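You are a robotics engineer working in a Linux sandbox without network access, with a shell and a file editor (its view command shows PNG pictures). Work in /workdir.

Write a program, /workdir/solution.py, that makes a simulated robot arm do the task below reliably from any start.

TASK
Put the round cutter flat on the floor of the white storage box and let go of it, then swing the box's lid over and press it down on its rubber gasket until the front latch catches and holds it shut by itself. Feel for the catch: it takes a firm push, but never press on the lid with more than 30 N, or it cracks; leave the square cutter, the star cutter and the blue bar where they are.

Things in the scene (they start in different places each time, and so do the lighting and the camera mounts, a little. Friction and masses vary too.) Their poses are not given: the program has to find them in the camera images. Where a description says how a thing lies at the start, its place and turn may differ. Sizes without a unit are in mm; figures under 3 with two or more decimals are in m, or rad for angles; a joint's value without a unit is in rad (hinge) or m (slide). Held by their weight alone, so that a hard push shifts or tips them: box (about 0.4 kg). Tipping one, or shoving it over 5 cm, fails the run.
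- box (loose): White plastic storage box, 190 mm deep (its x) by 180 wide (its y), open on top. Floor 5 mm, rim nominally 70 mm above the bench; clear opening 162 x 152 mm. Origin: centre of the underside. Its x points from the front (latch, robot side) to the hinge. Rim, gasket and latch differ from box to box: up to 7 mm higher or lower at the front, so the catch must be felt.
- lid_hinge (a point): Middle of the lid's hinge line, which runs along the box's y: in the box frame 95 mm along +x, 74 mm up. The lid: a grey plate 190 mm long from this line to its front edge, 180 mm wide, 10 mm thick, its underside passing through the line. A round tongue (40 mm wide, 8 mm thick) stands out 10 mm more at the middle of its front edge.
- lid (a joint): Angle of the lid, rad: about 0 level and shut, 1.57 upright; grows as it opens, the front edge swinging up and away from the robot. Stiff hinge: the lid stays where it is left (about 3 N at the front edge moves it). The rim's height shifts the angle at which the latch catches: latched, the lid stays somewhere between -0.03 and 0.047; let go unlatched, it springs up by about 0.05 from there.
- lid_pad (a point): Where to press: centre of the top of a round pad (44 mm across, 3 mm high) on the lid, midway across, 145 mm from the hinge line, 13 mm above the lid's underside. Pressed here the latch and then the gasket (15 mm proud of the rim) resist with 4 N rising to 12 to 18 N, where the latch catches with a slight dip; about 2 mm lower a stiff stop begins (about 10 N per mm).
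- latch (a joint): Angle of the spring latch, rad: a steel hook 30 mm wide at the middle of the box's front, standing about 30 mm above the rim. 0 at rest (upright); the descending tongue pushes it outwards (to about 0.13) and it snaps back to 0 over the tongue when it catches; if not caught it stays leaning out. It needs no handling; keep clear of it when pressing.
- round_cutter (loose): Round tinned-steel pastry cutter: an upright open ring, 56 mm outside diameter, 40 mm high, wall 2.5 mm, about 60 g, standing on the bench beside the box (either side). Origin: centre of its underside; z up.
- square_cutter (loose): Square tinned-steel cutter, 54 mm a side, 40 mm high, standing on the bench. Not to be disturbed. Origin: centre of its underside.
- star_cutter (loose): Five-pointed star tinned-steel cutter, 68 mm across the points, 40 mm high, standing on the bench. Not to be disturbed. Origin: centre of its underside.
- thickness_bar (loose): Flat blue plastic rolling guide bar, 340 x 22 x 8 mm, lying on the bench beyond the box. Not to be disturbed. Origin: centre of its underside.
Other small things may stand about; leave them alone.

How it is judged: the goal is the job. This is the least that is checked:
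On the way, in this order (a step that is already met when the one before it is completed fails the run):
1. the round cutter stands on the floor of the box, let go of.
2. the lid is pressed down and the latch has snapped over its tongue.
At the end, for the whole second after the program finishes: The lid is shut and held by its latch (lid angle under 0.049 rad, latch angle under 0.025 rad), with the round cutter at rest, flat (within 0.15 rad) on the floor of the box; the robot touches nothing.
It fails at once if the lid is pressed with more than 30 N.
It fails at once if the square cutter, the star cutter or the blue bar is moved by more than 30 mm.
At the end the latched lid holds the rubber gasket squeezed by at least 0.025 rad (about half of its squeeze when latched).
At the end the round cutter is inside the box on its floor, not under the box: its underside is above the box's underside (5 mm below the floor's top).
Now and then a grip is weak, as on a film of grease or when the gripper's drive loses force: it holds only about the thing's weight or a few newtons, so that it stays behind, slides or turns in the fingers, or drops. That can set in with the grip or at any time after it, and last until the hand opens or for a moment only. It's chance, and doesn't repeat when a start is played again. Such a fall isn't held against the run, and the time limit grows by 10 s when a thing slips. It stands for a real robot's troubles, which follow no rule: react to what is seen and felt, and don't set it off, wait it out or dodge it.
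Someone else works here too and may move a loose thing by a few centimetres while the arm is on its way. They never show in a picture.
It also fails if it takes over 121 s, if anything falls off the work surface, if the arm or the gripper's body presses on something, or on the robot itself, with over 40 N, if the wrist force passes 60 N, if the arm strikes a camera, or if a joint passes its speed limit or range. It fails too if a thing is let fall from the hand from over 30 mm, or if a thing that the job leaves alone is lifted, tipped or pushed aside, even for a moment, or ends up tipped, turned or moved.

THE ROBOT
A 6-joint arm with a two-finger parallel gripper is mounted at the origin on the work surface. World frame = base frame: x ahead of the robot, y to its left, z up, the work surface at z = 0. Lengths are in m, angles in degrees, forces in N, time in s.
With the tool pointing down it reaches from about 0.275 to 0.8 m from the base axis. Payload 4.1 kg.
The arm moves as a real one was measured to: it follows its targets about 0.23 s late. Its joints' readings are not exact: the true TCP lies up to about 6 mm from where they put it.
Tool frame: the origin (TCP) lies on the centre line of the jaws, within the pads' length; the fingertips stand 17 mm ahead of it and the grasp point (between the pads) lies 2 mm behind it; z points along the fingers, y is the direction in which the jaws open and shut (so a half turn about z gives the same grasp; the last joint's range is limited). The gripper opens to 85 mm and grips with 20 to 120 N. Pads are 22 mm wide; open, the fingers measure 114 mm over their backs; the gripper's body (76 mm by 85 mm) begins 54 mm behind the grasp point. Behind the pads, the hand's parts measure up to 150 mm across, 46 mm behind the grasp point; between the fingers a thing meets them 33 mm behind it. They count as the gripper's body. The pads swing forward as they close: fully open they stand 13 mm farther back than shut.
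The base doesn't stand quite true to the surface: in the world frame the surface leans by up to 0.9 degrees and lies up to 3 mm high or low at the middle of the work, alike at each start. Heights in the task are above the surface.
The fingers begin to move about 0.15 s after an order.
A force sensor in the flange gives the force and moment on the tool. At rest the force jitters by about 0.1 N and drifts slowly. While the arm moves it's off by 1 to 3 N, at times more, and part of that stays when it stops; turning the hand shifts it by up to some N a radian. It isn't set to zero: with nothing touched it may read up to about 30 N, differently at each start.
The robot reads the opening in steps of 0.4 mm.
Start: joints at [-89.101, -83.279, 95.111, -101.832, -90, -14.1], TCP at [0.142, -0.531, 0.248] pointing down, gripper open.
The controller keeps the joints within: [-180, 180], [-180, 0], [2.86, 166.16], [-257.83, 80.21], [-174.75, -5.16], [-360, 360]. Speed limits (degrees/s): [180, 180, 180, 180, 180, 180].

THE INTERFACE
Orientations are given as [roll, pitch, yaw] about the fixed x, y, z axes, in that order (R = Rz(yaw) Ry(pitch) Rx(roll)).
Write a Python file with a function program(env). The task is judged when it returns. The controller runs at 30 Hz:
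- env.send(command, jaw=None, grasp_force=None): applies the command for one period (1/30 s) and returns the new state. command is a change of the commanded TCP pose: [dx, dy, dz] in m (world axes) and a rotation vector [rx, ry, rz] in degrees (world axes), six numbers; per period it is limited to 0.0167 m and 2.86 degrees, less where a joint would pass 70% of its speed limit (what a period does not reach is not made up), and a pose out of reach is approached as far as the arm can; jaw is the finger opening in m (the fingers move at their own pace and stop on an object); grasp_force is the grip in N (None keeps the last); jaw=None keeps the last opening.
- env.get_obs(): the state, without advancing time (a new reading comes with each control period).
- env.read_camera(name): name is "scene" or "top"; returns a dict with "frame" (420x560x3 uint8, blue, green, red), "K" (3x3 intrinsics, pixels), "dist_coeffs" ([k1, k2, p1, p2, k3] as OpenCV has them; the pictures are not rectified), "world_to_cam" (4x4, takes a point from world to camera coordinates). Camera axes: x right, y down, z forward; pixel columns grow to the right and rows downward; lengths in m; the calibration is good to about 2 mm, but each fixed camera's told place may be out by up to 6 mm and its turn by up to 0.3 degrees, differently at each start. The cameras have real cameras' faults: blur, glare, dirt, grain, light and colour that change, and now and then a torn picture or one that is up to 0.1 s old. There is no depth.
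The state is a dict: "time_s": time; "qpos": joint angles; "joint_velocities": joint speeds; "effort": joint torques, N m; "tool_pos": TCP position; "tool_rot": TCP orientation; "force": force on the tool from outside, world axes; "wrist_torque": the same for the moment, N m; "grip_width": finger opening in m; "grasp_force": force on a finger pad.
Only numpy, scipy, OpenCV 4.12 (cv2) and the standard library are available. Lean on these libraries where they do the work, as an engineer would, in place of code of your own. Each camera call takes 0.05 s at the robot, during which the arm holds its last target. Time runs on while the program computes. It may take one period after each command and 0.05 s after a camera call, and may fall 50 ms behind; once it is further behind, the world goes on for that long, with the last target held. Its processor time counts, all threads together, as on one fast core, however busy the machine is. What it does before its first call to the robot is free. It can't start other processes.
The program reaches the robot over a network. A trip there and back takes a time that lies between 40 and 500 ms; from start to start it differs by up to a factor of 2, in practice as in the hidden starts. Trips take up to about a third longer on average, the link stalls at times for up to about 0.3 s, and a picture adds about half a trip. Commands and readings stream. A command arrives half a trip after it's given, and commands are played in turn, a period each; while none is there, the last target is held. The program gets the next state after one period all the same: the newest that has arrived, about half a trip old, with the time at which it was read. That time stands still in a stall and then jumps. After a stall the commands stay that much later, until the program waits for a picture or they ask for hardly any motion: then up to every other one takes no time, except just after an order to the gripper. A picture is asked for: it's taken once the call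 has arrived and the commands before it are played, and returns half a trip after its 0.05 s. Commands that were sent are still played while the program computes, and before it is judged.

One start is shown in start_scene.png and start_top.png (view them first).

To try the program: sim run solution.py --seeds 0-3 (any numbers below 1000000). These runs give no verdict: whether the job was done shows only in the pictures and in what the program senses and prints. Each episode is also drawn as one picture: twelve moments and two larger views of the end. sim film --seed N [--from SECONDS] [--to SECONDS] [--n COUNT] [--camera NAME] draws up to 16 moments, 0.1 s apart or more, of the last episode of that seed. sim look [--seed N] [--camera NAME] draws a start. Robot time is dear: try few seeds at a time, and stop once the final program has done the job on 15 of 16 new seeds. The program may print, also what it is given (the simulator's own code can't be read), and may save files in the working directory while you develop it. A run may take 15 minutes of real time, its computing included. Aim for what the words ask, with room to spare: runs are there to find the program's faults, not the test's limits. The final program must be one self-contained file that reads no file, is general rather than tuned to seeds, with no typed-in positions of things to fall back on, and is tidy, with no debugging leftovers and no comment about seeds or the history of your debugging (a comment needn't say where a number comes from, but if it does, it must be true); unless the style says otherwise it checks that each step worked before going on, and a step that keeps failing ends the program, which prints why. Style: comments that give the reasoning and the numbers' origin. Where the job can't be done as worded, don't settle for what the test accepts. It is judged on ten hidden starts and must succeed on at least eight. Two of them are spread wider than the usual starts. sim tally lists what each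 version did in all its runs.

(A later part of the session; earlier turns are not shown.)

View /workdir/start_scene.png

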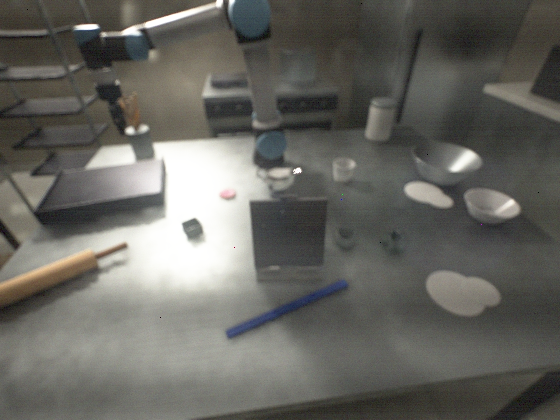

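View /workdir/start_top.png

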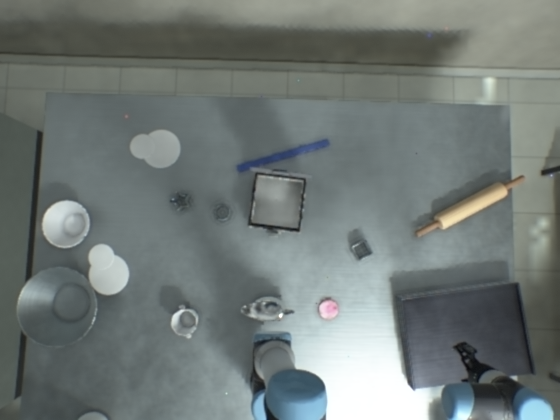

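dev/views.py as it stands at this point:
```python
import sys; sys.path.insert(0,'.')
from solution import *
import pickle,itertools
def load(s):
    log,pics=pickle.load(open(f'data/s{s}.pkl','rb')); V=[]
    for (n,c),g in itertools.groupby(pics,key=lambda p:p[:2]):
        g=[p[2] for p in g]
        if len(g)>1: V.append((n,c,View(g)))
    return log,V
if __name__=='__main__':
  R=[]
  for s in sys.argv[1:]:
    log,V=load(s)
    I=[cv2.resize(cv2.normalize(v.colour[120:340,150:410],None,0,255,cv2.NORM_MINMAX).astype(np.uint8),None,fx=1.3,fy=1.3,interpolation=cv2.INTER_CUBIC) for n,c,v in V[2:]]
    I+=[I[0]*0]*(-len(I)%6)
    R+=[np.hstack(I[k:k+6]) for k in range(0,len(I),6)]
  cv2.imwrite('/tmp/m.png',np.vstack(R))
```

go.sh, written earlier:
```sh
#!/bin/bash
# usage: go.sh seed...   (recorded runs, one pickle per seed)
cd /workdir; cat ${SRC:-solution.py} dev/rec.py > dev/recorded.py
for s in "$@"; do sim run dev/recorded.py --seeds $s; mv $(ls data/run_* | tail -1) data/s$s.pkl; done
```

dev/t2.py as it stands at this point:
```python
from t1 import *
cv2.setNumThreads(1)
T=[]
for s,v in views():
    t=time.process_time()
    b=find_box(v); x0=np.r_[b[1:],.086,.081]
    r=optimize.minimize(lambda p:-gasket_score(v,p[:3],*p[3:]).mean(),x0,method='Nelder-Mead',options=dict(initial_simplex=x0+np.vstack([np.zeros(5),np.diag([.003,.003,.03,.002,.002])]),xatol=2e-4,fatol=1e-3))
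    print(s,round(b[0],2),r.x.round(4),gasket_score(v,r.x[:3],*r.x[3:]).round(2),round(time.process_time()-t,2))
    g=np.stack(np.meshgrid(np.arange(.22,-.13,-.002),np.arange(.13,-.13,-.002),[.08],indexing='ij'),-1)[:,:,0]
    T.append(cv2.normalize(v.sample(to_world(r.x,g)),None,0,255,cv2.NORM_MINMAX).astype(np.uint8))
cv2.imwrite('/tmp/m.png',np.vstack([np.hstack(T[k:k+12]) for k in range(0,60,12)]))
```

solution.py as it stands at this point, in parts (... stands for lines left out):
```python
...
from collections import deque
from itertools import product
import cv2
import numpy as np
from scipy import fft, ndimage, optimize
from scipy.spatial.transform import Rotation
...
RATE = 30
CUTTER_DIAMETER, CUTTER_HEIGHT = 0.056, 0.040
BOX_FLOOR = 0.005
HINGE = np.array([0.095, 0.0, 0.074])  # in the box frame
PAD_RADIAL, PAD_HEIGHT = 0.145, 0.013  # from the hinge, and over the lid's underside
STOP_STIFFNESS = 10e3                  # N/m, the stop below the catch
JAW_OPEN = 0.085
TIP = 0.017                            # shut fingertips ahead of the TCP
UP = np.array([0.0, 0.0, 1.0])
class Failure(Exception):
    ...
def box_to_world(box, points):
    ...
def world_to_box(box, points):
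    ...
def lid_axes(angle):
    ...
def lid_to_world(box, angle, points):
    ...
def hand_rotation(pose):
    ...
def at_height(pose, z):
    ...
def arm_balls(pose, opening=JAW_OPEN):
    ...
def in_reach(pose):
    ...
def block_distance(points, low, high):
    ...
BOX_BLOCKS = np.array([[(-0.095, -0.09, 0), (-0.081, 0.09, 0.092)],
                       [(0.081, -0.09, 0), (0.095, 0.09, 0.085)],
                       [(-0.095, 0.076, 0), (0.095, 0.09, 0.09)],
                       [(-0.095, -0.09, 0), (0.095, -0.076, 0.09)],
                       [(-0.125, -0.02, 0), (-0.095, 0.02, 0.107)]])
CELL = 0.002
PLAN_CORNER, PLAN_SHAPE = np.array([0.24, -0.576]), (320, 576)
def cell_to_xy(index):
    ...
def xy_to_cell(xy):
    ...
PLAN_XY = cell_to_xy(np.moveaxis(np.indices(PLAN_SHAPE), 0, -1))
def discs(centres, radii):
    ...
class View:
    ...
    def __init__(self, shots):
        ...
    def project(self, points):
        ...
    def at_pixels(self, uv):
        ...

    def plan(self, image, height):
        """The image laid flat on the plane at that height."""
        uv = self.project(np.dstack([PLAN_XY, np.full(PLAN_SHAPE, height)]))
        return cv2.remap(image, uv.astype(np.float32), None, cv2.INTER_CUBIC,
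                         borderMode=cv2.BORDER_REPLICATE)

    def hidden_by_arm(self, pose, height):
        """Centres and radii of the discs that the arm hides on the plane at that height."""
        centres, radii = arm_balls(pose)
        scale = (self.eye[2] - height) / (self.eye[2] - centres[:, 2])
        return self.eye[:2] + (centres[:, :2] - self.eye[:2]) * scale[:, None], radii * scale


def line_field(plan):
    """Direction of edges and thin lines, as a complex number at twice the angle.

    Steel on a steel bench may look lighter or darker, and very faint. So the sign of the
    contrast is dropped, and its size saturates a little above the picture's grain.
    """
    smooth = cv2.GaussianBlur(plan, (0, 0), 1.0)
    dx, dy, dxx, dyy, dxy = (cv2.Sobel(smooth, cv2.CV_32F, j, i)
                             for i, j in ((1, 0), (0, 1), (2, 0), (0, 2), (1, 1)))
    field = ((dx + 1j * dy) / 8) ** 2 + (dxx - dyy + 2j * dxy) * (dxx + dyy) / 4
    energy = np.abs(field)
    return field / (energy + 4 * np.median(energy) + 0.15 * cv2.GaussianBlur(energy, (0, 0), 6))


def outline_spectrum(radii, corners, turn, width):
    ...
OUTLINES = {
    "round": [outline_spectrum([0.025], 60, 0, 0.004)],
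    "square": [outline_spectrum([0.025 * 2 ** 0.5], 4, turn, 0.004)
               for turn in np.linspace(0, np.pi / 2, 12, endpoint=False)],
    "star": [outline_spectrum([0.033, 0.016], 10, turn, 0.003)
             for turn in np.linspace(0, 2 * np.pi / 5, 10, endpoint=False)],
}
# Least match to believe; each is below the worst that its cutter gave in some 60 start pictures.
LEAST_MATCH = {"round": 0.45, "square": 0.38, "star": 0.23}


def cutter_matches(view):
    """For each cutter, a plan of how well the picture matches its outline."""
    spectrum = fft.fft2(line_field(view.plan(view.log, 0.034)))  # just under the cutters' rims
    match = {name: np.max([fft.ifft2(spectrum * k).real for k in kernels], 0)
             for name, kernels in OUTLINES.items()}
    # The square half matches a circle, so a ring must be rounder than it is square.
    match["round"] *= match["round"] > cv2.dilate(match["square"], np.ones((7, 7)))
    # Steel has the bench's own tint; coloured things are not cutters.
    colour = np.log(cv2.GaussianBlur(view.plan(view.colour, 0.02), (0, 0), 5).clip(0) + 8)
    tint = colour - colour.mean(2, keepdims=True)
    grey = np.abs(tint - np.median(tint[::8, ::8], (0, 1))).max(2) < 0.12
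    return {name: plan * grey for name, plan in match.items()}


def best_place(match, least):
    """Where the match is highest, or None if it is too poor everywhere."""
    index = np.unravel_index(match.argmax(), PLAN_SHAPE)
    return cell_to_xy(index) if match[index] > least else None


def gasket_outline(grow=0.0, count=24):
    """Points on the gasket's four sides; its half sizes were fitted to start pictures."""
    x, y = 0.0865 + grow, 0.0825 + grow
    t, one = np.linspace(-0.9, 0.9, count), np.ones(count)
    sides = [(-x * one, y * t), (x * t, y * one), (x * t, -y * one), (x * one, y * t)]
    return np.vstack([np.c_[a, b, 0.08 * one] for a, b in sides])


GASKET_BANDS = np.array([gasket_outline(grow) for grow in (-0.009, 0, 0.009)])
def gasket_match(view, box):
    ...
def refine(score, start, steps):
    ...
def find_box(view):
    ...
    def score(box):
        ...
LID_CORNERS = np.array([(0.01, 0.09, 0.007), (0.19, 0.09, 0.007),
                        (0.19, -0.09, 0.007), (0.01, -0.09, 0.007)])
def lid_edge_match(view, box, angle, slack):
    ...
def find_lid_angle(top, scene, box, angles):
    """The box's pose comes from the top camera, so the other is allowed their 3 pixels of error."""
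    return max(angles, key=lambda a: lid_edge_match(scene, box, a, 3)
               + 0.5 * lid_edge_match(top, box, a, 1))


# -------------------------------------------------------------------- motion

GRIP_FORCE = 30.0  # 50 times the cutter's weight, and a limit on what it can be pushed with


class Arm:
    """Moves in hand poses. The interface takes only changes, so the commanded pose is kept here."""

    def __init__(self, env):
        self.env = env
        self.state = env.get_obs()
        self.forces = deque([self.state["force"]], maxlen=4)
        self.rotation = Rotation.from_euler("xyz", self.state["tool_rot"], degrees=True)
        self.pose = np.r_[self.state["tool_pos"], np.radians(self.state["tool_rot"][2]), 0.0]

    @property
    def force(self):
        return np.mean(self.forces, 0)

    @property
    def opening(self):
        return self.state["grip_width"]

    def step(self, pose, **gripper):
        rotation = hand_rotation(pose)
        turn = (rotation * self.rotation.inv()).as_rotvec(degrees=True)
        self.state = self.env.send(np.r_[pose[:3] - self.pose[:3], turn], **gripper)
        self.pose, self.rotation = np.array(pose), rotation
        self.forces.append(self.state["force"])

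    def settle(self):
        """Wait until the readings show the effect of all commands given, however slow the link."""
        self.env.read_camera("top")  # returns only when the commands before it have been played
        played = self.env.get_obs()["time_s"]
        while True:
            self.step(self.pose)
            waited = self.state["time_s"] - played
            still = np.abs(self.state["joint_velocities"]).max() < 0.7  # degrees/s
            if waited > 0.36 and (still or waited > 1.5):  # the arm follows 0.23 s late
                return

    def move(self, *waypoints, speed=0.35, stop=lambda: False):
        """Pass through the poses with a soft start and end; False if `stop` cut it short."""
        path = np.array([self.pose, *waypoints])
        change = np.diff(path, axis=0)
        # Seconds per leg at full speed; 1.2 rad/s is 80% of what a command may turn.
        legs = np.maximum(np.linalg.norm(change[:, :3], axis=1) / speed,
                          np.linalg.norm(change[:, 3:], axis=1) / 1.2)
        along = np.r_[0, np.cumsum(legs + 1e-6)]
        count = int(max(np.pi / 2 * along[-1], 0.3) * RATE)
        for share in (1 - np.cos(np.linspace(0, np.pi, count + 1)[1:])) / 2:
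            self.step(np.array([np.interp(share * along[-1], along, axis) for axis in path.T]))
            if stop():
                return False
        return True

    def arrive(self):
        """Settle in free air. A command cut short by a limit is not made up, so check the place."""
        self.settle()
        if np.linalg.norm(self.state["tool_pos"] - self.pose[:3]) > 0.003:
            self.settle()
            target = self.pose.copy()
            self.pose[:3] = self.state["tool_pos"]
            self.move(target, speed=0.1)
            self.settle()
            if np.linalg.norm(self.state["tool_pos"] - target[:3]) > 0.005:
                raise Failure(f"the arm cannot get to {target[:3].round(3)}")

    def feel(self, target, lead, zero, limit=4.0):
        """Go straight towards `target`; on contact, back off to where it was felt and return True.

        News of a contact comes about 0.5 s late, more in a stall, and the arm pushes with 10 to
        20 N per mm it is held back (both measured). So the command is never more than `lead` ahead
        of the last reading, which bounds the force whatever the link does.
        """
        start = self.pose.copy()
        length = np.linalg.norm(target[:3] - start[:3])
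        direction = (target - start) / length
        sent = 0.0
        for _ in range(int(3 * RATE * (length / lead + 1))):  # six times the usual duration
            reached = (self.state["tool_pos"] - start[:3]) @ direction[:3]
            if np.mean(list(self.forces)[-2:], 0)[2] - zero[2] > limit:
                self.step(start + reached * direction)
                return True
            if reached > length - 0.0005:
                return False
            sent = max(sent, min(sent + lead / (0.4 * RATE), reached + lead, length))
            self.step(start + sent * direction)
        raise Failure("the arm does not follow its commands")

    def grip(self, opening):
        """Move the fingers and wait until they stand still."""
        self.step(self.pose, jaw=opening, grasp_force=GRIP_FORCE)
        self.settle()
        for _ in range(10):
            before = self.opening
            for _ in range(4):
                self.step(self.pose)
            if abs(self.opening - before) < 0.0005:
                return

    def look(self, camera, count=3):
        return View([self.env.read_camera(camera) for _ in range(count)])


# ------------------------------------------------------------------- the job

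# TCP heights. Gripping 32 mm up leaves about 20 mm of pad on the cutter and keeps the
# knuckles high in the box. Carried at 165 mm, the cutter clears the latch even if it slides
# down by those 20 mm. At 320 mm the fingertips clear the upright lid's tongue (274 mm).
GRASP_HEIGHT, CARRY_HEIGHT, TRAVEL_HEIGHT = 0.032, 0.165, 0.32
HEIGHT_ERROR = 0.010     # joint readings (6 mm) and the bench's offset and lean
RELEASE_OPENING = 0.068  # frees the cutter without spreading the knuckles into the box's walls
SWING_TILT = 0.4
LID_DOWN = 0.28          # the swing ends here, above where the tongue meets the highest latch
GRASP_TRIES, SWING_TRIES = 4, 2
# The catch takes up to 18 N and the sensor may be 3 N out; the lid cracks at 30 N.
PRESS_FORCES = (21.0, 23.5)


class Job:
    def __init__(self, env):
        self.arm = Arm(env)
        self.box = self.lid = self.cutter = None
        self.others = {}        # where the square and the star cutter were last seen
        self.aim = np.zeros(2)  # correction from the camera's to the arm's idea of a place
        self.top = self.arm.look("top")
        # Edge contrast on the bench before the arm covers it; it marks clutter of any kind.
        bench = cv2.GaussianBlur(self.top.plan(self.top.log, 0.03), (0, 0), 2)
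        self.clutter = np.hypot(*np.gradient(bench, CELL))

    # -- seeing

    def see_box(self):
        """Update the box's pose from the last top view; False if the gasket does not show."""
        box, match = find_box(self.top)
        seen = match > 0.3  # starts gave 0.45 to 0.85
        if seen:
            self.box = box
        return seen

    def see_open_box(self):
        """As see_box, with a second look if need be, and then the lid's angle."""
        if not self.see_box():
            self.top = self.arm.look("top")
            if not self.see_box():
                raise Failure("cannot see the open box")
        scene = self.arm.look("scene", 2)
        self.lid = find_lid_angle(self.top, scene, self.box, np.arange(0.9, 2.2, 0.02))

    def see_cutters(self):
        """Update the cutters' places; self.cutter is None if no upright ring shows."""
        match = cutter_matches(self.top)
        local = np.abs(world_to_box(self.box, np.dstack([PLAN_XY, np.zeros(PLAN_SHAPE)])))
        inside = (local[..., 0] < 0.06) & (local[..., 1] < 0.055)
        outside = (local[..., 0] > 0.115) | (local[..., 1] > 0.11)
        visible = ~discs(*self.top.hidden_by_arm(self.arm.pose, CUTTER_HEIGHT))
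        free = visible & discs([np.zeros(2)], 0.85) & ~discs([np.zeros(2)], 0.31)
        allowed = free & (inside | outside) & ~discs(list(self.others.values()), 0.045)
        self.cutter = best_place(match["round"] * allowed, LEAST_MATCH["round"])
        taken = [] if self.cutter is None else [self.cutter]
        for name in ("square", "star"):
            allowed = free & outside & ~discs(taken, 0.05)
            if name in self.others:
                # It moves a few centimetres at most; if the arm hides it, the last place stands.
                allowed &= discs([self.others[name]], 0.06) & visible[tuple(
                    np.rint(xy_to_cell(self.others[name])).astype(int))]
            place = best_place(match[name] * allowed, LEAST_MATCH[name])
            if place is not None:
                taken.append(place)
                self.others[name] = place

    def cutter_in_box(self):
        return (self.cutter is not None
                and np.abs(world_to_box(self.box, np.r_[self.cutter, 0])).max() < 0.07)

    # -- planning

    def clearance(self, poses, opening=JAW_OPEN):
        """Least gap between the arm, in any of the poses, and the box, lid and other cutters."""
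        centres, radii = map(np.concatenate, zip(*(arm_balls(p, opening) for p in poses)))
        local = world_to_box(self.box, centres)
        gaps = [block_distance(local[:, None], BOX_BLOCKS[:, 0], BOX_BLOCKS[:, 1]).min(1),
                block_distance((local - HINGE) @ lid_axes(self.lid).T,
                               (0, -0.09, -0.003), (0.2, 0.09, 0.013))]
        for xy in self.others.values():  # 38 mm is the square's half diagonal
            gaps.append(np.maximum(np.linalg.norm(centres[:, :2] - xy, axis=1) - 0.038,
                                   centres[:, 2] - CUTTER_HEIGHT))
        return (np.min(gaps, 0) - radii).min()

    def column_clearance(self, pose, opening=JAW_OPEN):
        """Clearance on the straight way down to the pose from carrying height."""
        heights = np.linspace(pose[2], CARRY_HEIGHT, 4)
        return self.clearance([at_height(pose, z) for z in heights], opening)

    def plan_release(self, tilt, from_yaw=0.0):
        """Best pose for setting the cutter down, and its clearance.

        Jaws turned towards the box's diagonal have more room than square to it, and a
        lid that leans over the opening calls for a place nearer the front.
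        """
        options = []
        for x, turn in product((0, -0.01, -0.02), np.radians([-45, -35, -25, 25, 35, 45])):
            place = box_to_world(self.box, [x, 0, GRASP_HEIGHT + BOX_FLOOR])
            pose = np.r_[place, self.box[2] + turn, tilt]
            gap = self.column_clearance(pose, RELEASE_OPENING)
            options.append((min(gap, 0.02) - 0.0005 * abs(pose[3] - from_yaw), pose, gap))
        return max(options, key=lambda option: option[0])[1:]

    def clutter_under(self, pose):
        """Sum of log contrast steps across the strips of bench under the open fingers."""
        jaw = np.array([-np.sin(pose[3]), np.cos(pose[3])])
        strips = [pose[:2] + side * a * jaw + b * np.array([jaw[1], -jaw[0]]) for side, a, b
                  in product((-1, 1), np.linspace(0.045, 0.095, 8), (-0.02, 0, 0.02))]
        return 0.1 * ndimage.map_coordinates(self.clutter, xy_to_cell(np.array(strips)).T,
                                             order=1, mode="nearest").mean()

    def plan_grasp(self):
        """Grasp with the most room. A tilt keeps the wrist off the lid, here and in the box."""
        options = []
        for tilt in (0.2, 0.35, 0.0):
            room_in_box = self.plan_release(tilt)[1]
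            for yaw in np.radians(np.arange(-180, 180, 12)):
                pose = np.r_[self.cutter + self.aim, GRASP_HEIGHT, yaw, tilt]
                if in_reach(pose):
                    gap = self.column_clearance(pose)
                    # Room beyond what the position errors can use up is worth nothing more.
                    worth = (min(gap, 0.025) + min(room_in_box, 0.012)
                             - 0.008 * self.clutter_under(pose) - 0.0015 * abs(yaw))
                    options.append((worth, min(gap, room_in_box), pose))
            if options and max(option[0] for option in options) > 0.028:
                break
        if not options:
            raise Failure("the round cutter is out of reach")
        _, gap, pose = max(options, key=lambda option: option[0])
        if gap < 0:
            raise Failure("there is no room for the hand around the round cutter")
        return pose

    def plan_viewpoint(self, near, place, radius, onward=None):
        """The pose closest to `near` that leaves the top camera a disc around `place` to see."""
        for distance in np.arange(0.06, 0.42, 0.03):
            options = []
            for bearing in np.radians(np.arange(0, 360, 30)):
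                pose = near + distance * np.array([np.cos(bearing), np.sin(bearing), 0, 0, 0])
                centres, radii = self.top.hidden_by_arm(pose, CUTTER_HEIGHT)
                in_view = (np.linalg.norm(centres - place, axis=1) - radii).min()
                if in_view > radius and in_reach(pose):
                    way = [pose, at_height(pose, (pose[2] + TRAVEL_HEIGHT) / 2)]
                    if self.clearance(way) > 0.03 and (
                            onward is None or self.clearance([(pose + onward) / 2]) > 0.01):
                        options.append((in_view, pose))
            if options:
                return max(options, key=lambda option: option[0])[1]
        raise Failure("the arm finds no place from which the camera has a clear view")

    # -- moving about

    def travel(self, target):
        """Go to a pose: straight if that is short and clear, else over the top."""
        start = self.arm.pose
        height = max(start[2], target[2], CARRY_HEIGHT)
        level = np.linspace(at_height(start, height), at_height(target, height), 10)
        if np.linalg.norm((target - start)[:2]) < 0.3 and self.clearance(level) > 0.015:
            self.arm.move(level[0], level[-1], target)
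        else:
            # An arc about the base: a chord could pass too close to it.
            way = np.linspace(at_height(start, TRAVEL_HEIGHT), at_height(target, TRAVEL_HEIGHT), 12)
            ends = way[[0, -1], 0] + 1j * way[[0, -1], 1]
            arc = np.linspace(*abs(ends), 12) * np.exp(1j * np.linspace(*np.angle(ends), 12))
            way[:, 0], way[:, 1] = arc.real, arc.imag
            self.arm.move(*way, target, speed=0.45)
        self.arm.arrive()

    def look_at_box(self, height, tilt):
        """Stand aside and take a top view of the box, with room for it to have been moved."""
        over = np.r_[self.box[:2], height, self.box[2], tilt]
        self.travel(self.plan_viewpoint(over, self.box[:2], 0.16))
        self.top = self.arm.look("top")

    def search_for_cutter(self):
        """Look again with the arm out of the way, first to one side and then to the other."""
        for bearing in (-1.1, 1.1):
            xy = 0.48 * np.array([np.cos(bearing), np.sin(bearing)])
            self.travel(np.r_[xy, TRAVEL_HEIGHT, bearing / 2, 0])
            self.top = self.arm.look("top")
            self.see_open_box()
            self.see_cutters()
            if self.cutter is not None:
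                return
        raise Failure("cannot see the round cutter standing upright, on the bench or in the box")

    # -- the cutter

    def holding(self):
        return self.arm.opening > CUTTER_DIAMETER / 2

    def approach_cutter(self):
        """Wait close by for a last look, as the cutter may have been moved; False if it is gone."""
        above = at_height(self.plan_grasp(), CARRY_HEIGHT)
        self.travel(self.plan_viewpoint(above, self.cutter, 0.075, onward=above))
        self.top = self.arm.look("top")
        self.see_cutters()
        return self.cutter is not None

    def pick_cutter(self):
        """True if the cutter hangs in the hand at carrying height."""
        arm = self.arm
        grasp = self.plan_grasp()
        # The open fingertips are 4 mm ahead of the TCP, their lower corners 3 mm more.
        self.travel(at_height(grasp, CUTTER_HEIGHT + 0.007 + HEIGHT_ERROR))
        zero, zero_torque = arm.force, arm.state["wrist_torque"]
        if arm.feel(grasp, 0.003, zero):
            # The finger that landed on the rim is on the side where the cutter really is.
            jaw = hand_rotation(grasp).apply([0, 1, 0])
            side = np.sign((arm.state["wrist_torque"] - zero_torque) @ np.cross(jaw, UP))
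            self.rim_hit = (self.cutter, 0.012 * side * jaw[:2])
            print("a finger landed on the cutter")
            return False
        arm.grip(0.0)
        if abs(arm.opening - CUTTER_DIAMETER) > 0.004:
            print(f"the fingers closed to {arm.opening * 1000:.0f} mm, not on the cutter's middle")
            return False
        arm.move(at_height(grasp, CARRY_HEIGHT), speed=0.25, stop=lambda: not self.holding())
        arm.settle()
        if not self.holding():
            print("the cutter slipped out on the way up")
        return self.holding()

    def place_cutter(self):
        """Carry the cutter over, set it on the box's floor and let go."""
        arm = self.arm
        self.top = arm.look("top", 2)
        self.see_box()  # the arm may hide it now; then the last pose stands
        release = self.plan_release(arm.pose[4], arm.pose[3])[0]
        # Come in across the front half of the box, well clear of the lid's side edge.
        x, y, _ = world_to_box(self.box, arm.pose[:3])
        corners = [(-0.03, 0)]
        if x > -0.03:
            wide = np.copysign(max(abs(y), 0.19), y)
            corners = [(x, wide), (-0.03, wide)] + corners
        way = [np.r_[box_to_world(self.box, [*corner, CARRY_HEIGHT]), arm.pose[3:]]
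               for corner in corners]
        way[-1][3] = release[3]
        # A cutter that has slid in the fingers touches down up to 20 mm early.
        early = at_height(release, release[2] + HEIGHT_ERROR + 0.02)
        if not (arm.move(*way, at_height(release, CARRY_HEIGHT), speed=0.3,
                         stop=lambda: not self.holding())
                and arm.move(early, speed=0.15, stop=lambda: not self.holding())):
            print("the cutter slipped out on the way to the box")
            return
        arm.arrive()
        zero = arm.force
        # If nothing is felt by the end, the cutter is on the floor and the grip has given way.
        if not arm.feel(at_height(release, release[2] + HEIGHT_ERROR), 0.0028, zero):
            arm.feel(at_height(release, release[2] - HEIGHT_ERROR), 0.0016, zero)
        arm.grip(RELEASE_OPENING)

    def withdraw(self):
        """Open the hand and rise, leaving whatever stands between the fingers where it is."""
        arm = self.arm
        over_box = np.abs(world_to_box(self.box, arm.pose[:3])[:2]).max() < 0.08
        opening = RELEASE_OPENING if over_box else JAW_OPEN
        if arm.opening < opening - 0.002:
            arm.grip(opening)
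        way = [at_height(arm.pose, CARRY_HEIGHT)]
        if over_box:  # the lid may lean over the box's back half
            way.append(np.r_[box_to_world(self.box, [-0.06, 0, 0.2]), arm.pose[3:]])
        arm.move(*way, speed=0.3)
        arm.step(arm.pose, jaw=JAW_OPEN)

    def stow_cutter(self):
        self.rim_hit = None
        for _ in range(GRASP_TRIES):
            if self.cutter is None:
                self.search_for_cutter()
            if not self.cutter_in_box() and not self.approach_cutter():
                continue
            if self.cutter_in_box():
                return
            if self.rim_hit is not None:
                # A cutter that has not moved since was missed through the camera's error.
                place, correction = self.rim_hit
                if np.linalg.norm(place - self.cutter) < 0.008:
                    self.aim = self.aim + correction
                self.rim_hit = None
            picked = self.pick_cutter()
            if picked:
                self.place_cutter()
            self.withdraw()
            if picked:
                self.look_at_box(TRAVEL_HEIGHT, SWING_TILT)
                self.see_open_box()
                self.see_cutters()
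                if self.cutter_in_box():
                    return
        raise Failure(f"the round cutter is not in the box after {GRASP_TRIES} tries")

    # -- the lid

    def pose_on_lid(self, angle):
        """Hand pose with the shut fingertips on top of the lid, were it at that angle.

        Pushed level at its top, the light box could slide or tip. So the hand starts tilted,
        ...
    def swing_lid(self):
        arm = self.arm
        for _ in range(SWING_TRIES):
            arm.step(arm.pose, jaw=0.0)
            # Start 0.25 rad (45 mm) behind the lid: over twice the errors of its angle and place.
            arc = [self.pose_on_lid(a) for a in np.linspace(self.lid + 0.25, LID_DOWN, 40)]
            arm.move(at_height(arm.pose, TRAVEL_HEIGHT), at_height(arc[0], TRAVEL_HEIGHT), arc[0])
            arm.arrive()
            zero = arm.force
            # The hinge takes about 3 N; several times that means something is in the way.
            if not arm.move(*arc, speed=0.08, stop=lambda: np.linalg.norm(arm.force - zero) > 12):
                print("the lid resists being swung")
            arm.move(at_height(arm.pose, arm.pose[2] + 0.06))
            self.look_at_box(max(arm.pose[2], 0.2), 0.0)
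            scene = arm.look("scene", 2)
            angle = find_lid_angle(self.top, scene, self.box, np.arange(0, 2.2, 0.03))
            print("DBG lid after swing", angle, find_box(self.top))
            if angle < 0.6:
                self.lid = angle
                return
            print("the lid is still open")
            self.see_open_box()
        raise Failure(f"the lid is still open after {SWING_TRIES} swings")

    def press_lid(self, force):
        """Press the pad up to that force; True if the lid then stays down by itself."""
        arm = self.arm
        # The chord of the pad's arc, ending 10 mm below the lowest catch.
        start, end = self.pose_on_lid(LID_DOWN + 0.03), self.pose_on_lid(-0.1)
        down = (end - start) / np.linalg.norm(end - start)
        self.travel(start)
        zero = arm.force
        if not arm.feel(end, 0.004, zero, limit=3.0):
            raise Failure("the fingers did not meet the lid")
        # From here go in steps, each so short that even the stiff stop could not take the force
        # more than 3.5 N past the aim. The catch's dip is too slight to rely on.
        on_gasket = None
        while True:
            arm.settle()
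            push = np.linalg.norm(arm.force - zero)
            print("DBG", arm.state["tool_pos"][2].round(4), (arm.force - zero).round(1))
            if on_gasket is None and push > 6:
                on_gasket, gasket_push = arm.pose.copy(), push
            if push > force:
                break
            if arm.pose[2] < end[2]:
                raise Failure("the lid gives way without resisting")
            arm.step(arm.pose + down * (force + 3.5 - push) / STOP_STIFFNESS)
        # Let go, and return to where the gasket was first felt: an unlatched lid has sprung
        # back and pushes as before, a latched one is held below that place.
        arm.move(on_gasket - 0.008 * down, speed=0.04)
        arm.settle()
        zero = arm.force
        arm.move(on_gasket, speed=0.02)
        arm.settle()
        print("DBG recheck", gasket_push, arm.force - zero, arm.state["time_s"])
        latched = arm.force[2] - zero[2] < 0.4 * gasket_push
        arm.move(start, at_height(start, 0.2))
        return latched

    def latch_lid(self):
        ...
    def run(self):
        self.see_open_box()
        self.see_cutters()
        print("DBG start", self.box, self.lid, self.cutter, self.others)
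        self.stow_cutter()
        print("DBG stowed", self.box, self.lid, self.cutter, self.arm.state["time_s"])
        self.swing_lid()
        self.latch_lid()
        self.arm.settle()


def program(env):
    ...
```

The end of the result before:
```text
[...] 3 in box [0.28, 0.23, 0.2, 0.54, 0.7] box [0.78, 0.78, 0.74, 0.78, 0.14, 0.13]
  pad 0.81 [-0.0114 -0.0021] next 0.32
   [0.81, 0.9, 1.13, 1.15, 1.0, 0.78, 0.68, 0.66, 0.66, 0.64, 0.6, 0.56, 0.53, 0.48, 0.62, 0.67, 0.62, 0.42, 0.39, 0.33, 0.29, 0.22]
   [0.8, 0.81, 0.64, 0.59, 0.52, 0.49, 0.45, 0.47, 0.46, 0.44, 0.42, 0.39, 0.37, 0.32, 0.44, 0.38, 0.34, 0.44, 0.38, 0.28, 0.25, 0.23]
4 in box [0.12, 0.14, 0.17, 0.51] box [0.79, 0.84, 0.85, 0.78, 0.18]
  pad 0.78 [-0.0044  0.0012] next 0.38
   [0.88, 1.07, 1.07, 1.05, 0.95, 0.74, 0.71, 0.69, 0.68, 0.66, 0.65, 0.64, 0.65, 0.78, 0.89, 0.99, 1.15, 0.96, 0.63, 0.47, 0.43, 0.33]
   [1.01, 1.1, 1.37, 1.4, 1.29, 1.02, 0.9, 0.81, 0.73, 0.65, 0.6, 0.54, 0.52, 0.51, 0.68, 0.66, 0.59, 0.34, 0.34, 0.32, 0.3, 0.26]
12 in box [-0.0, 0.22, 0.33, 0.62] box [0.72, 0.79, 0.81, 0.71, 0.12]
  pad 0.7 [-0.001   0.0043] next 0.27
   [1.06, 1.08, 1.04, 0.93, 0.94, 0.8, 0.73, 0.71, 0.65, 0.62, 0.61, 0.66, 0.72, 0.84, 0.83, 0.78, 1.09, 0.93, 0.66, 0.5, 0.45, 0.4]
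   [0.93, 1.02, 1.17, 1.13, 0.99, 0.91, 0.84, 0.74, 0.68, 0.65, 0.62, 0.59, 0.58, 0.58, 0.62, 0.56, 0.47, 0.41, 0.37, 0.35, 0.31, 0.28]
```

```bash
cd /workdir; cat > dev/t6.py <<'E'
from views import *
import glob
caps=[pickle.load(open(f,'rb')) for f in sorted(glob.glob('data/cap*'))]
pos=[];neg=[];bench=[]
def inside(box):
    l=np.abs(world_to_box(box,np.dstack([PLAN_XY,np.zeros(PLAN_SHAPE)]))); return (l[...,0]<.06)&(l[...,1]<.055), (np.maximum(l[...,0],l[...,1])>.11)&~discs([np.zeros(2)],.31)
for s in sys.argv[1:]:
    log,V=load(s); box,_=find_box(V[0][2]); tops=[v for n,c,v in V if c=='top']; I=inside(box)
    neg+=[(v,I) for v in tops[:3]]; pos.append((tops[3],I))
for s in range(2,62):
    v=View([dict(caps[0]['top'][0],frame=cv2.imread(f'looks/top_{s}.png'))]); I=inside(find_box(v)[0]); neg.append((v,I)); bench.append((v,I))
def lf(plan,gw,floor,loc,hp):
    if hp: plan=plan-cv2.GaussianBlur(plan,(0,0),hp)
    smooth = cv2.GaussianBlur(plan, (0, 0), 1.0)
    dx, dy, dxx, dyy, dxy = (cv2.Sobel(smooth, cv2.CV_32F, j, i) for i, j in ((1, 0), (0, 1), (2, 0), (0, 2), (1, 1)))
    field = gw*((dx + 1j * dy) / 8) ** 2 + (dxx - dyy + 2j * dxy) * (dxx + dyy) / 4
    e = np.abs(field)
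    return field / (e + floor * np.median(e) + loc * cv2.GaussianBlur(e, (0, 0), 6))
for L in (pos,neg):
    for k,(v,I) in enumerate(L): v.P=v.plan(v.log,.034)
for par in [(1,4,.15,0),(0,4,.15,0),(1,4,.15,2),(1,4,.15,3),(0,2,.15,0),(1,2,.1,2.5),(1,2,.05,2)]:
  for K in (OUTLINES['round'][0],outline_spectrum([.026],60,0,.003)):
    f=lambda v:fft.ifft2(fft.fft2(lf(v.P,*par))*K).real
    B=[f(v)*I[1] for v,I in bench]
    fp=[(m*~discs([best_place(m,0)],.045)).max() for m in B]
    print(par,'pos',np.round([float((f(v)*I[0]).max()) for v,I in pos],2),'neg',np.sort([float((f(v)*I[0]).max()) for v,I in neg])[-3:].round(2),'bench',np.sort([float(m.max()) for m in B])[[0,1,2,30]].round(2),'2nd',np.sort(fp)[-2:].round(2),'minmargin %.2f'%min(m.max()-x for m,x in zip(B,fp)))
E
python3 dev/t6.py 0 1 3 4 12
```

```text
(1, 4, 0.15, 0) pos [0.45 0.64 0.54 0.51 0.62] neg [0.36 0.36 0.42] bench [0.53 0.53 0.54 0.67] 2nd [0.56 0.59] minmargin 0.02
(1, 4, 0.15, 0) pos [0.47 0.67 0.57 0.56 0.66] neg [0.39 0.39 0.44] bench [0.56 0.56 0.58 0.71] 2nd [0.58 0.62] minmargin 0.03
(0, 4, 0.15, 0) pos [0.37 0.48 0.34 0.42 0.5 ] neg [0.27 0.28 0.28] bench [0.38 0.39 0.4  0.5 ] 2nd [0.46 0.47] minmargin 0.00
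(0, 4, 0.15, 0) pos [0.41 0.48 0.38 0.45 0.52] neg [0.3  0.3  0.31] bench [0.42 0.43 0.44 0.54] 2nd [0.5  0.51] minmargin 0.01
(1, 4, 0.15, 2) pos [0.45 0.61 0.4  0.55 0.66] neg [0.31 0.33 0.33] bench [0.45 0.5  0.51 0.66] 2nd [0.55 0.55] minmargin 0.02
(1, 4, 0.15, 2) pos [0.46 0.64 0.42 0.57 0.68] neg [0.33 0.35 0.36] bench [0.47 0.53 0.53 0.69] 2nd [0.57 0.59] minmargin 0.00
(1, 4, 0.15, 3) pos [0.45 0.62 0.46 0.53 0.64] neg [0.32 0.33 0.34] bench [0.46 0.5  0.53 0.68] 2nd [0.56 0.57] minmargin 0.03
(1, 4, 0.15, 3) pos [0.47 0.65 0.48 0.55 0.66] neg [0.35 0.35 0.37] bench [0.49 0.53 0.55 0.7 ] 2nd [0.58 0.59] minmargin 0.00
(0, 2, 0.15, 0) pos [0.38 0.48 0.36 0.43 0.51] neg [0.28 0.28 0.29] bench [0.39 0.4  0.41 0.51] 2nd [0.47 0.47] minmargin 0.00
(0, 2, 0.15, 0) pos [0.42 0.48 0.4  0.46 0.53] neg [0.3  0.31 0.31] bench [0.43 0.44 0.45 0.55] 2nd [0.5  0.52] minmargin 0.01
(1, 2, 0.1, 2.5) pos [0.49 0.65 0.47 0.57 0.69] neg [0.33 0.34 0.36] bench [0.51 0.53 0.57 0.71] 2nd [0.58 0.58] minmargin 0.02
(1, 2, 0.1, 2.5) pos [0.5  0.67 0.49 0.6  0.71] neg [0.36 0.37 0.39] bench [0.54 0.55 0.59 0.74] 2nd [0.61 0.62] minmargin 0.00
(1, 2, 0.05, 2) pos [0.52 0.67 0.45 0.61 0.72] neg [0.34 0.37 0.38] bench [0.51 0.55 0.59 0.73] 2nd [0.59 0.6 ] minmargin 0.02
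(1, 2, 0.05, 2) pos [0.54 0.69 0.48 0.64 0.74] neg [0.37 0.39 0.41] bench [0.54 0.59 0.61 0.76] 2nd [0.64 0.65] minmargin 0.01
```

```bash
cd /workdir; sed -i '/^for par in/,$d' dev/t6.py; cat >> dev/t6.py <<'E'
for par in [(1,4,.15,3),(1,1,.05,3),(1,1,.05,2),(1,.5,.1,3),(1,1,.3,3),(2,1,.1,3)]:
  for r,w in ((.025,.004),(.026,.003),(.024,.006)):
    K=outline_spectrum([r],60,0,w)
    f=lambda v,K:fft.ifft2(fft.fft2(lf(v.P,*par))*K).real
    print(par,r,w,'pos',np.round([float((f(v,K)*I[0]).max()) for v,I in pos],2),'sq',np.round([max(float((f(v,k)*I[0]).max()) for k in OUTLINES['square']) for v,I in pos],2),'neg',np.sort([float((f(v,K)*I[0]).max()) for v,I in neg])[-4:].round(2))
T=[]
for v,I in pos:
    c=np.argwhere(I[0]).mean(0); T.append(cv2.resize(cv2.normalize(cv2.getRectSubPix(v.P,(70,70),(c[1],c[0])),None,0,255,cv2.NORM_MINMAX).astype(np.uint8),None,fx=4,fy=4,interpolation=cv2.INTER_CUBIC))
cv2.imwrite('/tmp/m.png',np.hstack(T))
E
python3 dev/t6.py 0 1 3 4 12
```

View /tmp/m.png

```text
(1, 4, 0.15, 3) 0.025 0.004 pos [0.45 0.62 0.46 0.53 0.64] sq [0.35 0.55 0.35 0.45 0.44] neg [0.31 0.32 0.33 0.34]
(1, 4, 0.15, 3) 0.026 0.003 pos [0.47 0.65 0.48 0.55 0.66] sq [0.35 0.55 0.35 0.45 0.44] neg [0.34 0.35 0.35 0.37]
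(1, 4, 0.15, 3) 0.024 0.006 pos [0.4  0.55 0.4  0.48 0.55] sq [0.35 0.55 0.35 0.45 0.44] neg [0.26 0.27 0.28 0.28]
(1, 1, 0.05, 3) 0.025 0.004 pos [0.53 0.68 0.54 0.6  0.72] sq [0.4  0.62 0.41 0.5  0.5 ] neg [0.35 0.35 0.37 0.39]
(1, 1, 0.05, 3) 0.026 0.003 pos [0.55 0.71 0.56 0.62 0.74] sq [0.4  0.62 0.41 0.5  0.5 ] neg [0.37 0.38 0.4  0.42]
(1, 1, 0.05, 3) 0.024 0.006 pos [0.47 0.61 0.47 0.54 0.63] sq [0.4  0.62 0.41 0.5  0.5 ] neg [0.3  0.31 0.31 0.32]
(1, 1, 0.05, 2) 0.025 0.004 pos [0.53 0.67 0.47 0.62 0.73] sq [0.4  0.61 0.37 0.52 0.51] neg [0.35 0.35 0.37 0.39]
(1, 1, 0.05, 2) 0.026 0.003 pos [0.55 0.7  0.49 0.64 0.75] sq [0.4  0.61 0.37 0.52 0.51] neg [0.37 0.38 0.39 0.42]
(1, 1, 0.05, 2) 0.024 0.006 pos [0.47 0.61 0.4  0.57 0.65] sq [0.4  0.61 0.37 0.52 0.51] neg [0.3  0.3  0.32 0.32]
(1, 0.5, 0.1, 3) 0.025 0.004 pos [0.5  0.66 0.52 0.57 0.69] sq [0.38 0.58 0.4  0.49 0.48] neg [0.34 0.34 0.34 0.37]
(1, 0.5, 0.1, 3) 0.026 0.003 pos [0.51 0.69 0.54 0.6  0.71] sq [0.38 0.58 0.4  0.49 0.48] neg [0.37 0.37 0.37 0.4 ]
(1, 0.5, 0.1, 3) 0.024 0.006 pos [0.44 0.58 0.45 0.52 0.61] sq [0.38 0.58 0.4  0.49 0.48] neg [0.28 0.29 0.29 0.3 ]
(1, 1, 0.3, 3) 0.025 0.004 pos [0.41 0.57 0.44 0.49 0.6 ] sq [0.32 0.49 0.33 0.41 0.41] neg [0.27 0.29 0.3  0.31]
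(1, 1, 0.3, 3) 0.026 0.003 pos [0.42 0.6  0.46 0.51 0.63] sq [0.32 0.49 0.33 0.41 0.41] neg [0.31 0.32 0.32 0.34]
(1, 1, 0.3, 3) 0.024 0.006 pos [0.37 0.5  0.38 0.44 0.52] sq [0.32 0.49 0.33 0.41 0.41] neg [0.23 0.24 0.25 0.25]
(2, 1, 0.1, 3) 0.025 0.004 pos [0.5  0.66 0.52 0.58 0.69] sq [0.39 0.58 0.39 0.48 0.48] neg [0.34 0.34 0.34 0.37]
(2, 1, 0.1, 3) 0.026 0.003 pos [0.51 0.7  0.54 0.6  0.71] sq [0.39 0.58 0.39 0.48 0.48] neg [0.36 0.37 0.38 0.4 ]
(2, 1, 0.1, 3) 0.024 0.006 pos [0.44 0.58 0.45 0.52 0.61] sq [0.39 0.58 0.39 0.48 0.48] neg [0.29 0.29 0.29 0.3 ]
```

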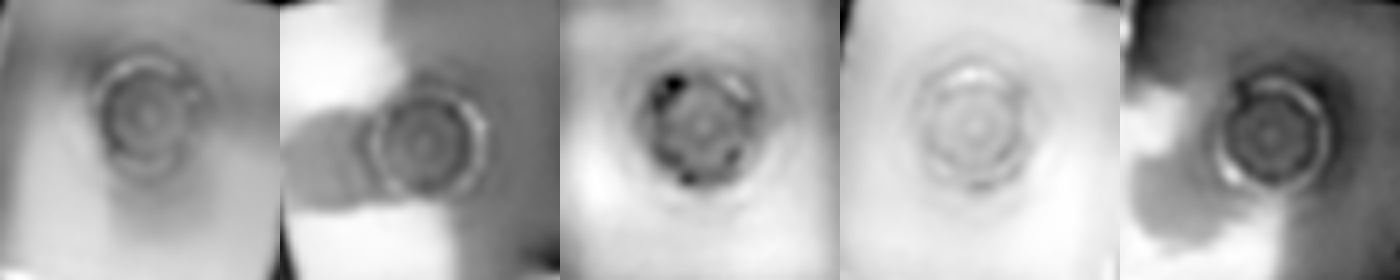

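```bash
cd /workdir; python3 - <<'E'
s=open('solution.py').read()
def rep(a,b):
    global s
    assert s.count(a)==1,(s.count(a),a); s=s.replace(a,b)
def between(a,b,new):
    global s
    i=s.index(a); j=s.index(b,i); s=s[:i]+new+s[j:]
between("# Least match to believe","def cutter_matches",'''# In the box the ring shows mostly by its reflections, which spread wider than its wall.
RING_IN_BOX = [outline_spectrum([0.024], 60, 0, 0.006)]
PAD = [outline_spectrum([0.022], 60, 0, 0.002)]
# Least matches to believe, each a little below the worst that the real thing gave in trials.
LEAST_MATCH = {"round": 0.45, "square": 0.38, "star": 0.23, "ring in box": 0.33, "pad": 0.5}


def outline_match(field, outlines):
    """A plan of how well the line field matches the best of the outlines."""
    spectrum = fft.fft2(field)
    return np.max([fft.ifft2(spectrum * outline).real for outline in outlines], 0)


''')
between("    spectrum = fft.fft2(line_field(view.plan(view.log, 0.034)))","    # The square half",'''    field = line_field(view.plan(view.log, 0.034))  # just under the cutters' rims
    match = {name: outline_match(field, outlines) for name, outlines in OUTLINES.items()}
''')
rep('''def gasket_outline(''','''def find_ring_in_box(view, box):
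    """Place of the upright round cutter in the box, or None."""
    plan = view.plan(view.log, 0.034)
    plan -= cv2.GaussianBlur(plan, (0, 0), 3)  # a patch of light on the floor is round too
    local = np.abs(world_to_box(box, np.dstack([PLAN_XY, np.zeros(PLAN_SHAPE)])))
    inside = (local[..., 0] < 0.058) & (local[..., 1] < 0.053)
    print("DBG ring in box", (outline_match(line_field(plan), RING_IN_BOX) * inside).max())
    return best_place(outline_match(line_field(plan), RING_IN_BOX) * inside,
                      LEAST_MATCH["ring in box"])


def gasket_outline(''')
between("    def see_cutters(self):","    # -- planning",'''    def see_cutters(self):
        """Update the places of the cutters on the bench; self.cutter is None if it is not seen."""
        match = cutter_matches(self.top)
        # The box and its lid have corners that look like a star's.
        corners = np.vstack([box_to_world(self.box, list(product((-0.1, 0.1), (-0.1, 0.1), [0]))),
                             lid_to_world(self.box, self.lid, LID_CORNERS)])
        hull = cv2.convexHull(np.int32(xy_to_cell(self.top.seen_at(corners, 0.034)[0])[:, ::-1]))
        off_box = cv2.fillConvexPoly(np.ones(PLAN_SHAPE, np.uint8), hull, 0)
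        off_box = cv2.erode(off_box, np.ones((11, 11))) > 0
        visible = ~discs(*self.top.hidden_by_arm(self.arm.pose, CUTTER_HEIGHT))
        free = visible & off_box & discs([np.zeros(2)], 0.85) & ~discs([np.zeros(2)], 0.31)
        allowed = free & ~discs(list(self.others.values()), 0.045)
        self.cutter = best_place(match["round"] * allowed, LEAST_MATCH["round"])
        taken = [] if self.cutter is None else [self.cutter]
        for name in ("square", "star"):
            allowed = free & ~discs(taken, 0.05)
            if name in self.others:
                # It moves a few centimetres at most; if the arm hides it, the last place stands.
                row, column = np.rint(xy_to_cell(self.others[name])).astype(int)
                allowed &= discs([self.others[name]], 0.06) & visible[row, column]
            place = best_place(match[name] * allowed, LEAST_MATCH[name])
            if place is not None:
                taken.append(place)
                self.others[name] = place

    def see_lid_down(self):
        """True if the lid covers the gasket and shows its pad, which also tells where the box is."""
        if self.see_box():
            return False
        expected = lid_to_world(self.box, LID_DOWN, [PAD_RADIAL, 0, PAD_HEIGHT])
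        match = outline_match(line_field(self.top.plan(self.top.log, expected[2])), PAD)
        pad = best_place(match * discs([expected[:2]], 0.06), LEAST_MATCH["pad"])
        print("DBG pad", (match * discs([expected[:2]], 0.06)).max(), None if pad is None else pad - expected[:2])
        if pad is None:
            return False
        self.box[:2] += pad - expected[:2]
        self.lid = LID_DOWN
        return True

''')
between("    def hidden_by_arm","def line_field",'''    def seen_at(self, points, height):
        """Where the points appear on the plane at that height, and how much magnified."""
        scale = (self.eye[2] - height) / (self.eye[2] - points[:, 2])
        return self.eye[:2] + (points[:, :2] - self.eye[:2]) * scale[:, None], scale

    def hidden_by_arm(self, pose, height):
        """Centres and radii of the discs that the arm hides on the plane at that height."""
        centres, radii = arm_balls(pose)
        centres, scale = self.seen_at(centres, height)
        return centres, radii * scale


''')
between("    def search_for_cutter","    # -- the cutter",'''    def search_for_cutter(self):
        """Look for a lost cutter with the arm to either side; True if it stands in the box."""
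        near_side = np.copysign(1.1, self.arm.pose[1])
        for bearing in (near_side, -near_side):
            xy = 0.48 * np.array([np.cos(bearing), np.sin(bearing)])
            self.travel(np.r_[xy, TRAVEL_HEIGHT, bearing / 2, 0])
            self.top = self.arm.look("top", 5)
            self.see_open_box()
            self.see_cutters()
            if self.cutter is not None:
                return False
            if find_ring_in_box(self.top, self.box) is not None:
                return True
        raise Failure("cannot see the round cutter standing upright, on the bench or in the box")

''')
between("        arm.grip(RELEASE_OPENING)\n\n    def withdraw","    # -- the lid",'''
    def let_go(self):
        """Free whatever is between the fingers and rise straight up from it."""
        arm = self.arm
        arm.settle()
        # Open only a little: a finger inside the ring would drag it, and the box is narrow.
        if 0.001 < arm.opening < JAW_OPEN - RELEASE_GAP:
            arm.grip(arm.opening + RELEASE_GAP)
        way = [at_height(arm.pose, CARRY_HEIGHT)]
        if np.abs(world_to_box(self.box, arm.pose[:3])[:2]).max() < 0.08:
            # The lid may lean over the box's back half.
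            way.append(np.r_[box_to_world(self.box, [-0.06, 0, 0.2]), arm.pose[3:]])
        arm.move(*way, speed=0.3)
        arm.step(arm.pose, jaw=JAW_OPEN)

    def stow_cutter(self):
        for _ in range(GRASP_TRIES):
            if self.cutter is not None:
                self.approach_cutter()
            if self.cutter is None:
                if self.search_for_cutter():
                    return
                continue
            picked = self.pick_cutter()
            if picked:
                self.place_cutter()
            self.let_go()
            if picked:
                self.look_at_box(TRAVEL_HEIGHT, SWING_TILT)
                self.see_open_box()
                if find_ring_in_box(self.top, self.box) is not None:
                    return
                print("the cutter is not standing in the box")
                self.see_cutters()
        raise Failure(f"the round cutter is not in the box after {GRASP_TRIES} tries")

''')
rep('''as the cutter may have been moved; False if it is gone."""''','''as the cutter may have been moved meanwhile."""''')
rep('''        self.see_cutters()
        return self.cutter is not None
''','''        self.see_box()
        self.see_cutters()
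''')
rep('''        arm = self.arm
        grasp = self.plan_grasp()
''','''        arm = self.arm
        if self.rim_hit is not None:
            # If the cutter has not moved since, it was missed through the camera's error.
            place, correction = self.rim_hit
            if np.linalg.norm(place - self.cutter) < 0.008:
                self.aim += correction
            self.rim_hit = None
        grasp = self.plan_grasp()
''')
rep('''        self.top = self.arm.look("top")
        # Edge''','''        self.rim_hit = None     # after a finger landed on the cutter: its place, and a correction
        self.top = self.arm.look("top")
        # Edge''')
rep("RELEASE_OPENING = 0.068  # frees the cutter without spreading the knuckles into the box's walls","RELEASE_GAP = 0.012      # frees the cutter without spreading the knuckles into the box's walls")
rep("self.column_clearance(pose, RELEASE_OPENING)","self.column_clearance(pose, CUTTER_DIAMETER + RELEASE_GAP)")
between("            scene = arm.look(\"scene\", 2)\n            angle","            print(\"the lid is still open\")",'''            if self.see_lid_down():
                return
''')
rep('''            # Start 0.25 rad (45 mm) behind the lid: over twice the errors of its angle and place.
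            arc = [self.pose_on_lid(a) for a in np.linspace(self.lid + 0.25, LID_DOWN, 40)]
''','''            # Start 0.25 rad (45 mm) behind the lid, and behind upright in any case.
            behind = max(self.lid, np.pi / 2) + 0.25
            arc = [self.pose_on_lid(angle) for angle in np.linspace(behind, LID_DOWN, 40)]
''')
rep('''            print("DBG", arm.state["tool_pos"][2].round(4), (arm.force - zero).round(1))\n''','''            print("DBG", push.round(1), end=" ")\n''')
open('solution.py','w').write(s)
open('dev/stow.py','w').write(s.replace("        self.swing_lid()\n        self.latch_lid()\n",""))
E
cat > dev/t7.py <<'E'
exec(open('dev/t4.py').read().split('for s in range')[0])
T=[]
for s in range(2,62):
    j=Job(Env(cv2.imread(f'looks/top_{s}.png'))); j.see_box(); j.lid=1.6; j.see_cutters(); P=j.top.plan(j.top.log,.034)
    for p in (j.cutter,j.others.get('square'),j.others.get('star')):
        T.append(np.zeros((70,70),np.uint8) if p is None else cv2.normalize(cv2.getRectSubPix(P,(70,70),tuple(xy_to_cell(p)[::-1])),None,0,255,cv2.NORM_MINMAX).astype(np.uint8))
cv2.imwrite('/tmp/m.png',np.vstack([np.hstack(T[k:k+18]) for k in range(0,180,18)]))
E
python3 dev/t7.py; SRC=dev/stow.py dev/go.sh 6 9 21 23 25 34 | grep -v "1 run"
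```

View /tmp/m.png

```text
seed 6: ran (40.22 s, 0.99 s of it while the program computed)
  peaks (forces smoothed over 0.04 s; joint_speed as a share of its limit): {'wrist_N': 17.45, 'joint_speed': 0.44}
  printed:
    DBG start [ 0.51469149  0.09188008 -0.05494112] 1.3400000000000003 [ 0.452 -0.282] {'square': array([0.622, 0.346]), 'star': array([0.508, 0.254])}
    DBG ring in box 0.5059057
    DBG stowed [ 0.51546164  0.09272021 -0.0569141 ] 1.3400000000000003 [ 0.452 -0.286] 35.275
    Done: the round cutter is in the box and the lid is latched.
seed 6 drawn, picture: /workdir/pics/film_8_6.png
seed 9: ran (38.04 s, 1.4 s of it while the program computed)
  peaks (forces smoothed over 0.04 s; joint_speed as a share of its limit): {'wrist_N': 12.7, 'joint_speed': 0.44}; upsets: ['round_cutter was moved 22 mm at 6.8 s']
  printed:
    DBG start [ 0.60221893 -0.09779509  0.13928984] 1.5800000000000005 [0.49  0.408] {'square': array([ 0.422, -0.252]), 'star': array([0.632, 0.28 ])}
    DBG ring in box 0.45546293
    DBG stowed [ 0.60178456 -0.09757231  0.1410219 ] 1.5800000000000005 [0.47  0.398] 34.0583
    Done: the round cutter is in the box and the lid is latched.
seed 9 drawn, picture: /workdir/pics/film_9_9.png
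seed 21: ran (44.35 s, 1.36 s of it while the program computed)
  peaks (forces smoothed over 0.04 s; joint_speed as a share of its limit): {'wrist_N': 13.11, 'joint_speed': 0.52}
  printed:
    DBG start [ 0.53789663 -0.00869399 -0.22100676] 1.4400000000000004 [0.62 0.22] {'square': array([ 0.498, -0.26 ]), 'star': array([0.446, 0.328])}
    DBG ring in box 0.4240089
    DBG stowed [ 0.53837858 -0.00921572 -0.21026269] 1.5400000000000005 [0.612 0.218] 39.1083
    Done: the round cutter is in the box and the lid is latched.
seed 21 drawn, picture: /workdir/pics/film_10_21.png
seed 23: ran (38.4 s, 1.36 s of it while the program computed)
  peaks (forces smoothed over 0.04 s; joint_speed as a share of its limit): {'wrist_N': 14.01, 'joint_speed': 0.45}; upsets: ['round_cutter was moved 27 mm at 5.8 s']
  printed:
    DBG start [ 0.51580143  0.07182543 -0.20555198] 1.5000000000000004 [0.602 0.228] {'square': array([0.492, 0.29 ]), 'star': array([ 0.482, -0.322])}
    DBG ring in box 0.45311442
    DBG stowed [ 0.51627506  0.07258043 -0.20113792] 1.5200000000000005 [0.622 0.244] 34.575
    Done: the round cutter is in the box and the lid is latched.
seed 23 drawn, picture: /workdir/pics/film_11_23.png
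seed 25: ran (34.76 s, 1.31 s of it while the program computed)
  peaks (forces smoothed over 0.04 s; joint_speed as a share of its limit): {'wrist_N': 14.71, 'joint_speed': 0.31}
  printed:
    DBG start [ 0.548375   -0.17716758 -0.06490651] 1.3800000000000003 [ 0.344 -0.34 ] {'square': array([0.584, 0.312]), 'star': array([0.468, 0.234])}
    DBG ring in box 0.5658828
    DBG stowed [ 0.5486844  -0.17728231 -0.06478801] 1.4000000000000004 [ 0.34  -0.344] 30.65
    Done: the round cutter is in the box and the lid is latched.
seed 25 drawn, picture: /workdir/pics/film_12_25.png
seed 34: ran (39.29 s, 1.2 s of it while the program computed)
  peaks (forces smoothed over 0.04 s; joint_speed as a share of its limit): {'wrist_N': 16.78, 'joint_speed': 0.55}
  printed:
    DBG start [0.48729073 0.14087767 0.06824745] 1.3800000000000003 [ 0.48  -0.386] {'square': array([0.44 , 0.334]), 'star': array([0.622, 0.258])}
    DBG ring in box 0.47674483
    DBG stowed [0.48875882 0.14225206 0.07254249] 1.3800000000000003 [ 0.48  -0.388] 34.7167
    Done: the round cutter is in the box and the lid is latched.
seed 34 drawn, picture: /workdir/pics/film_13_34.png
```

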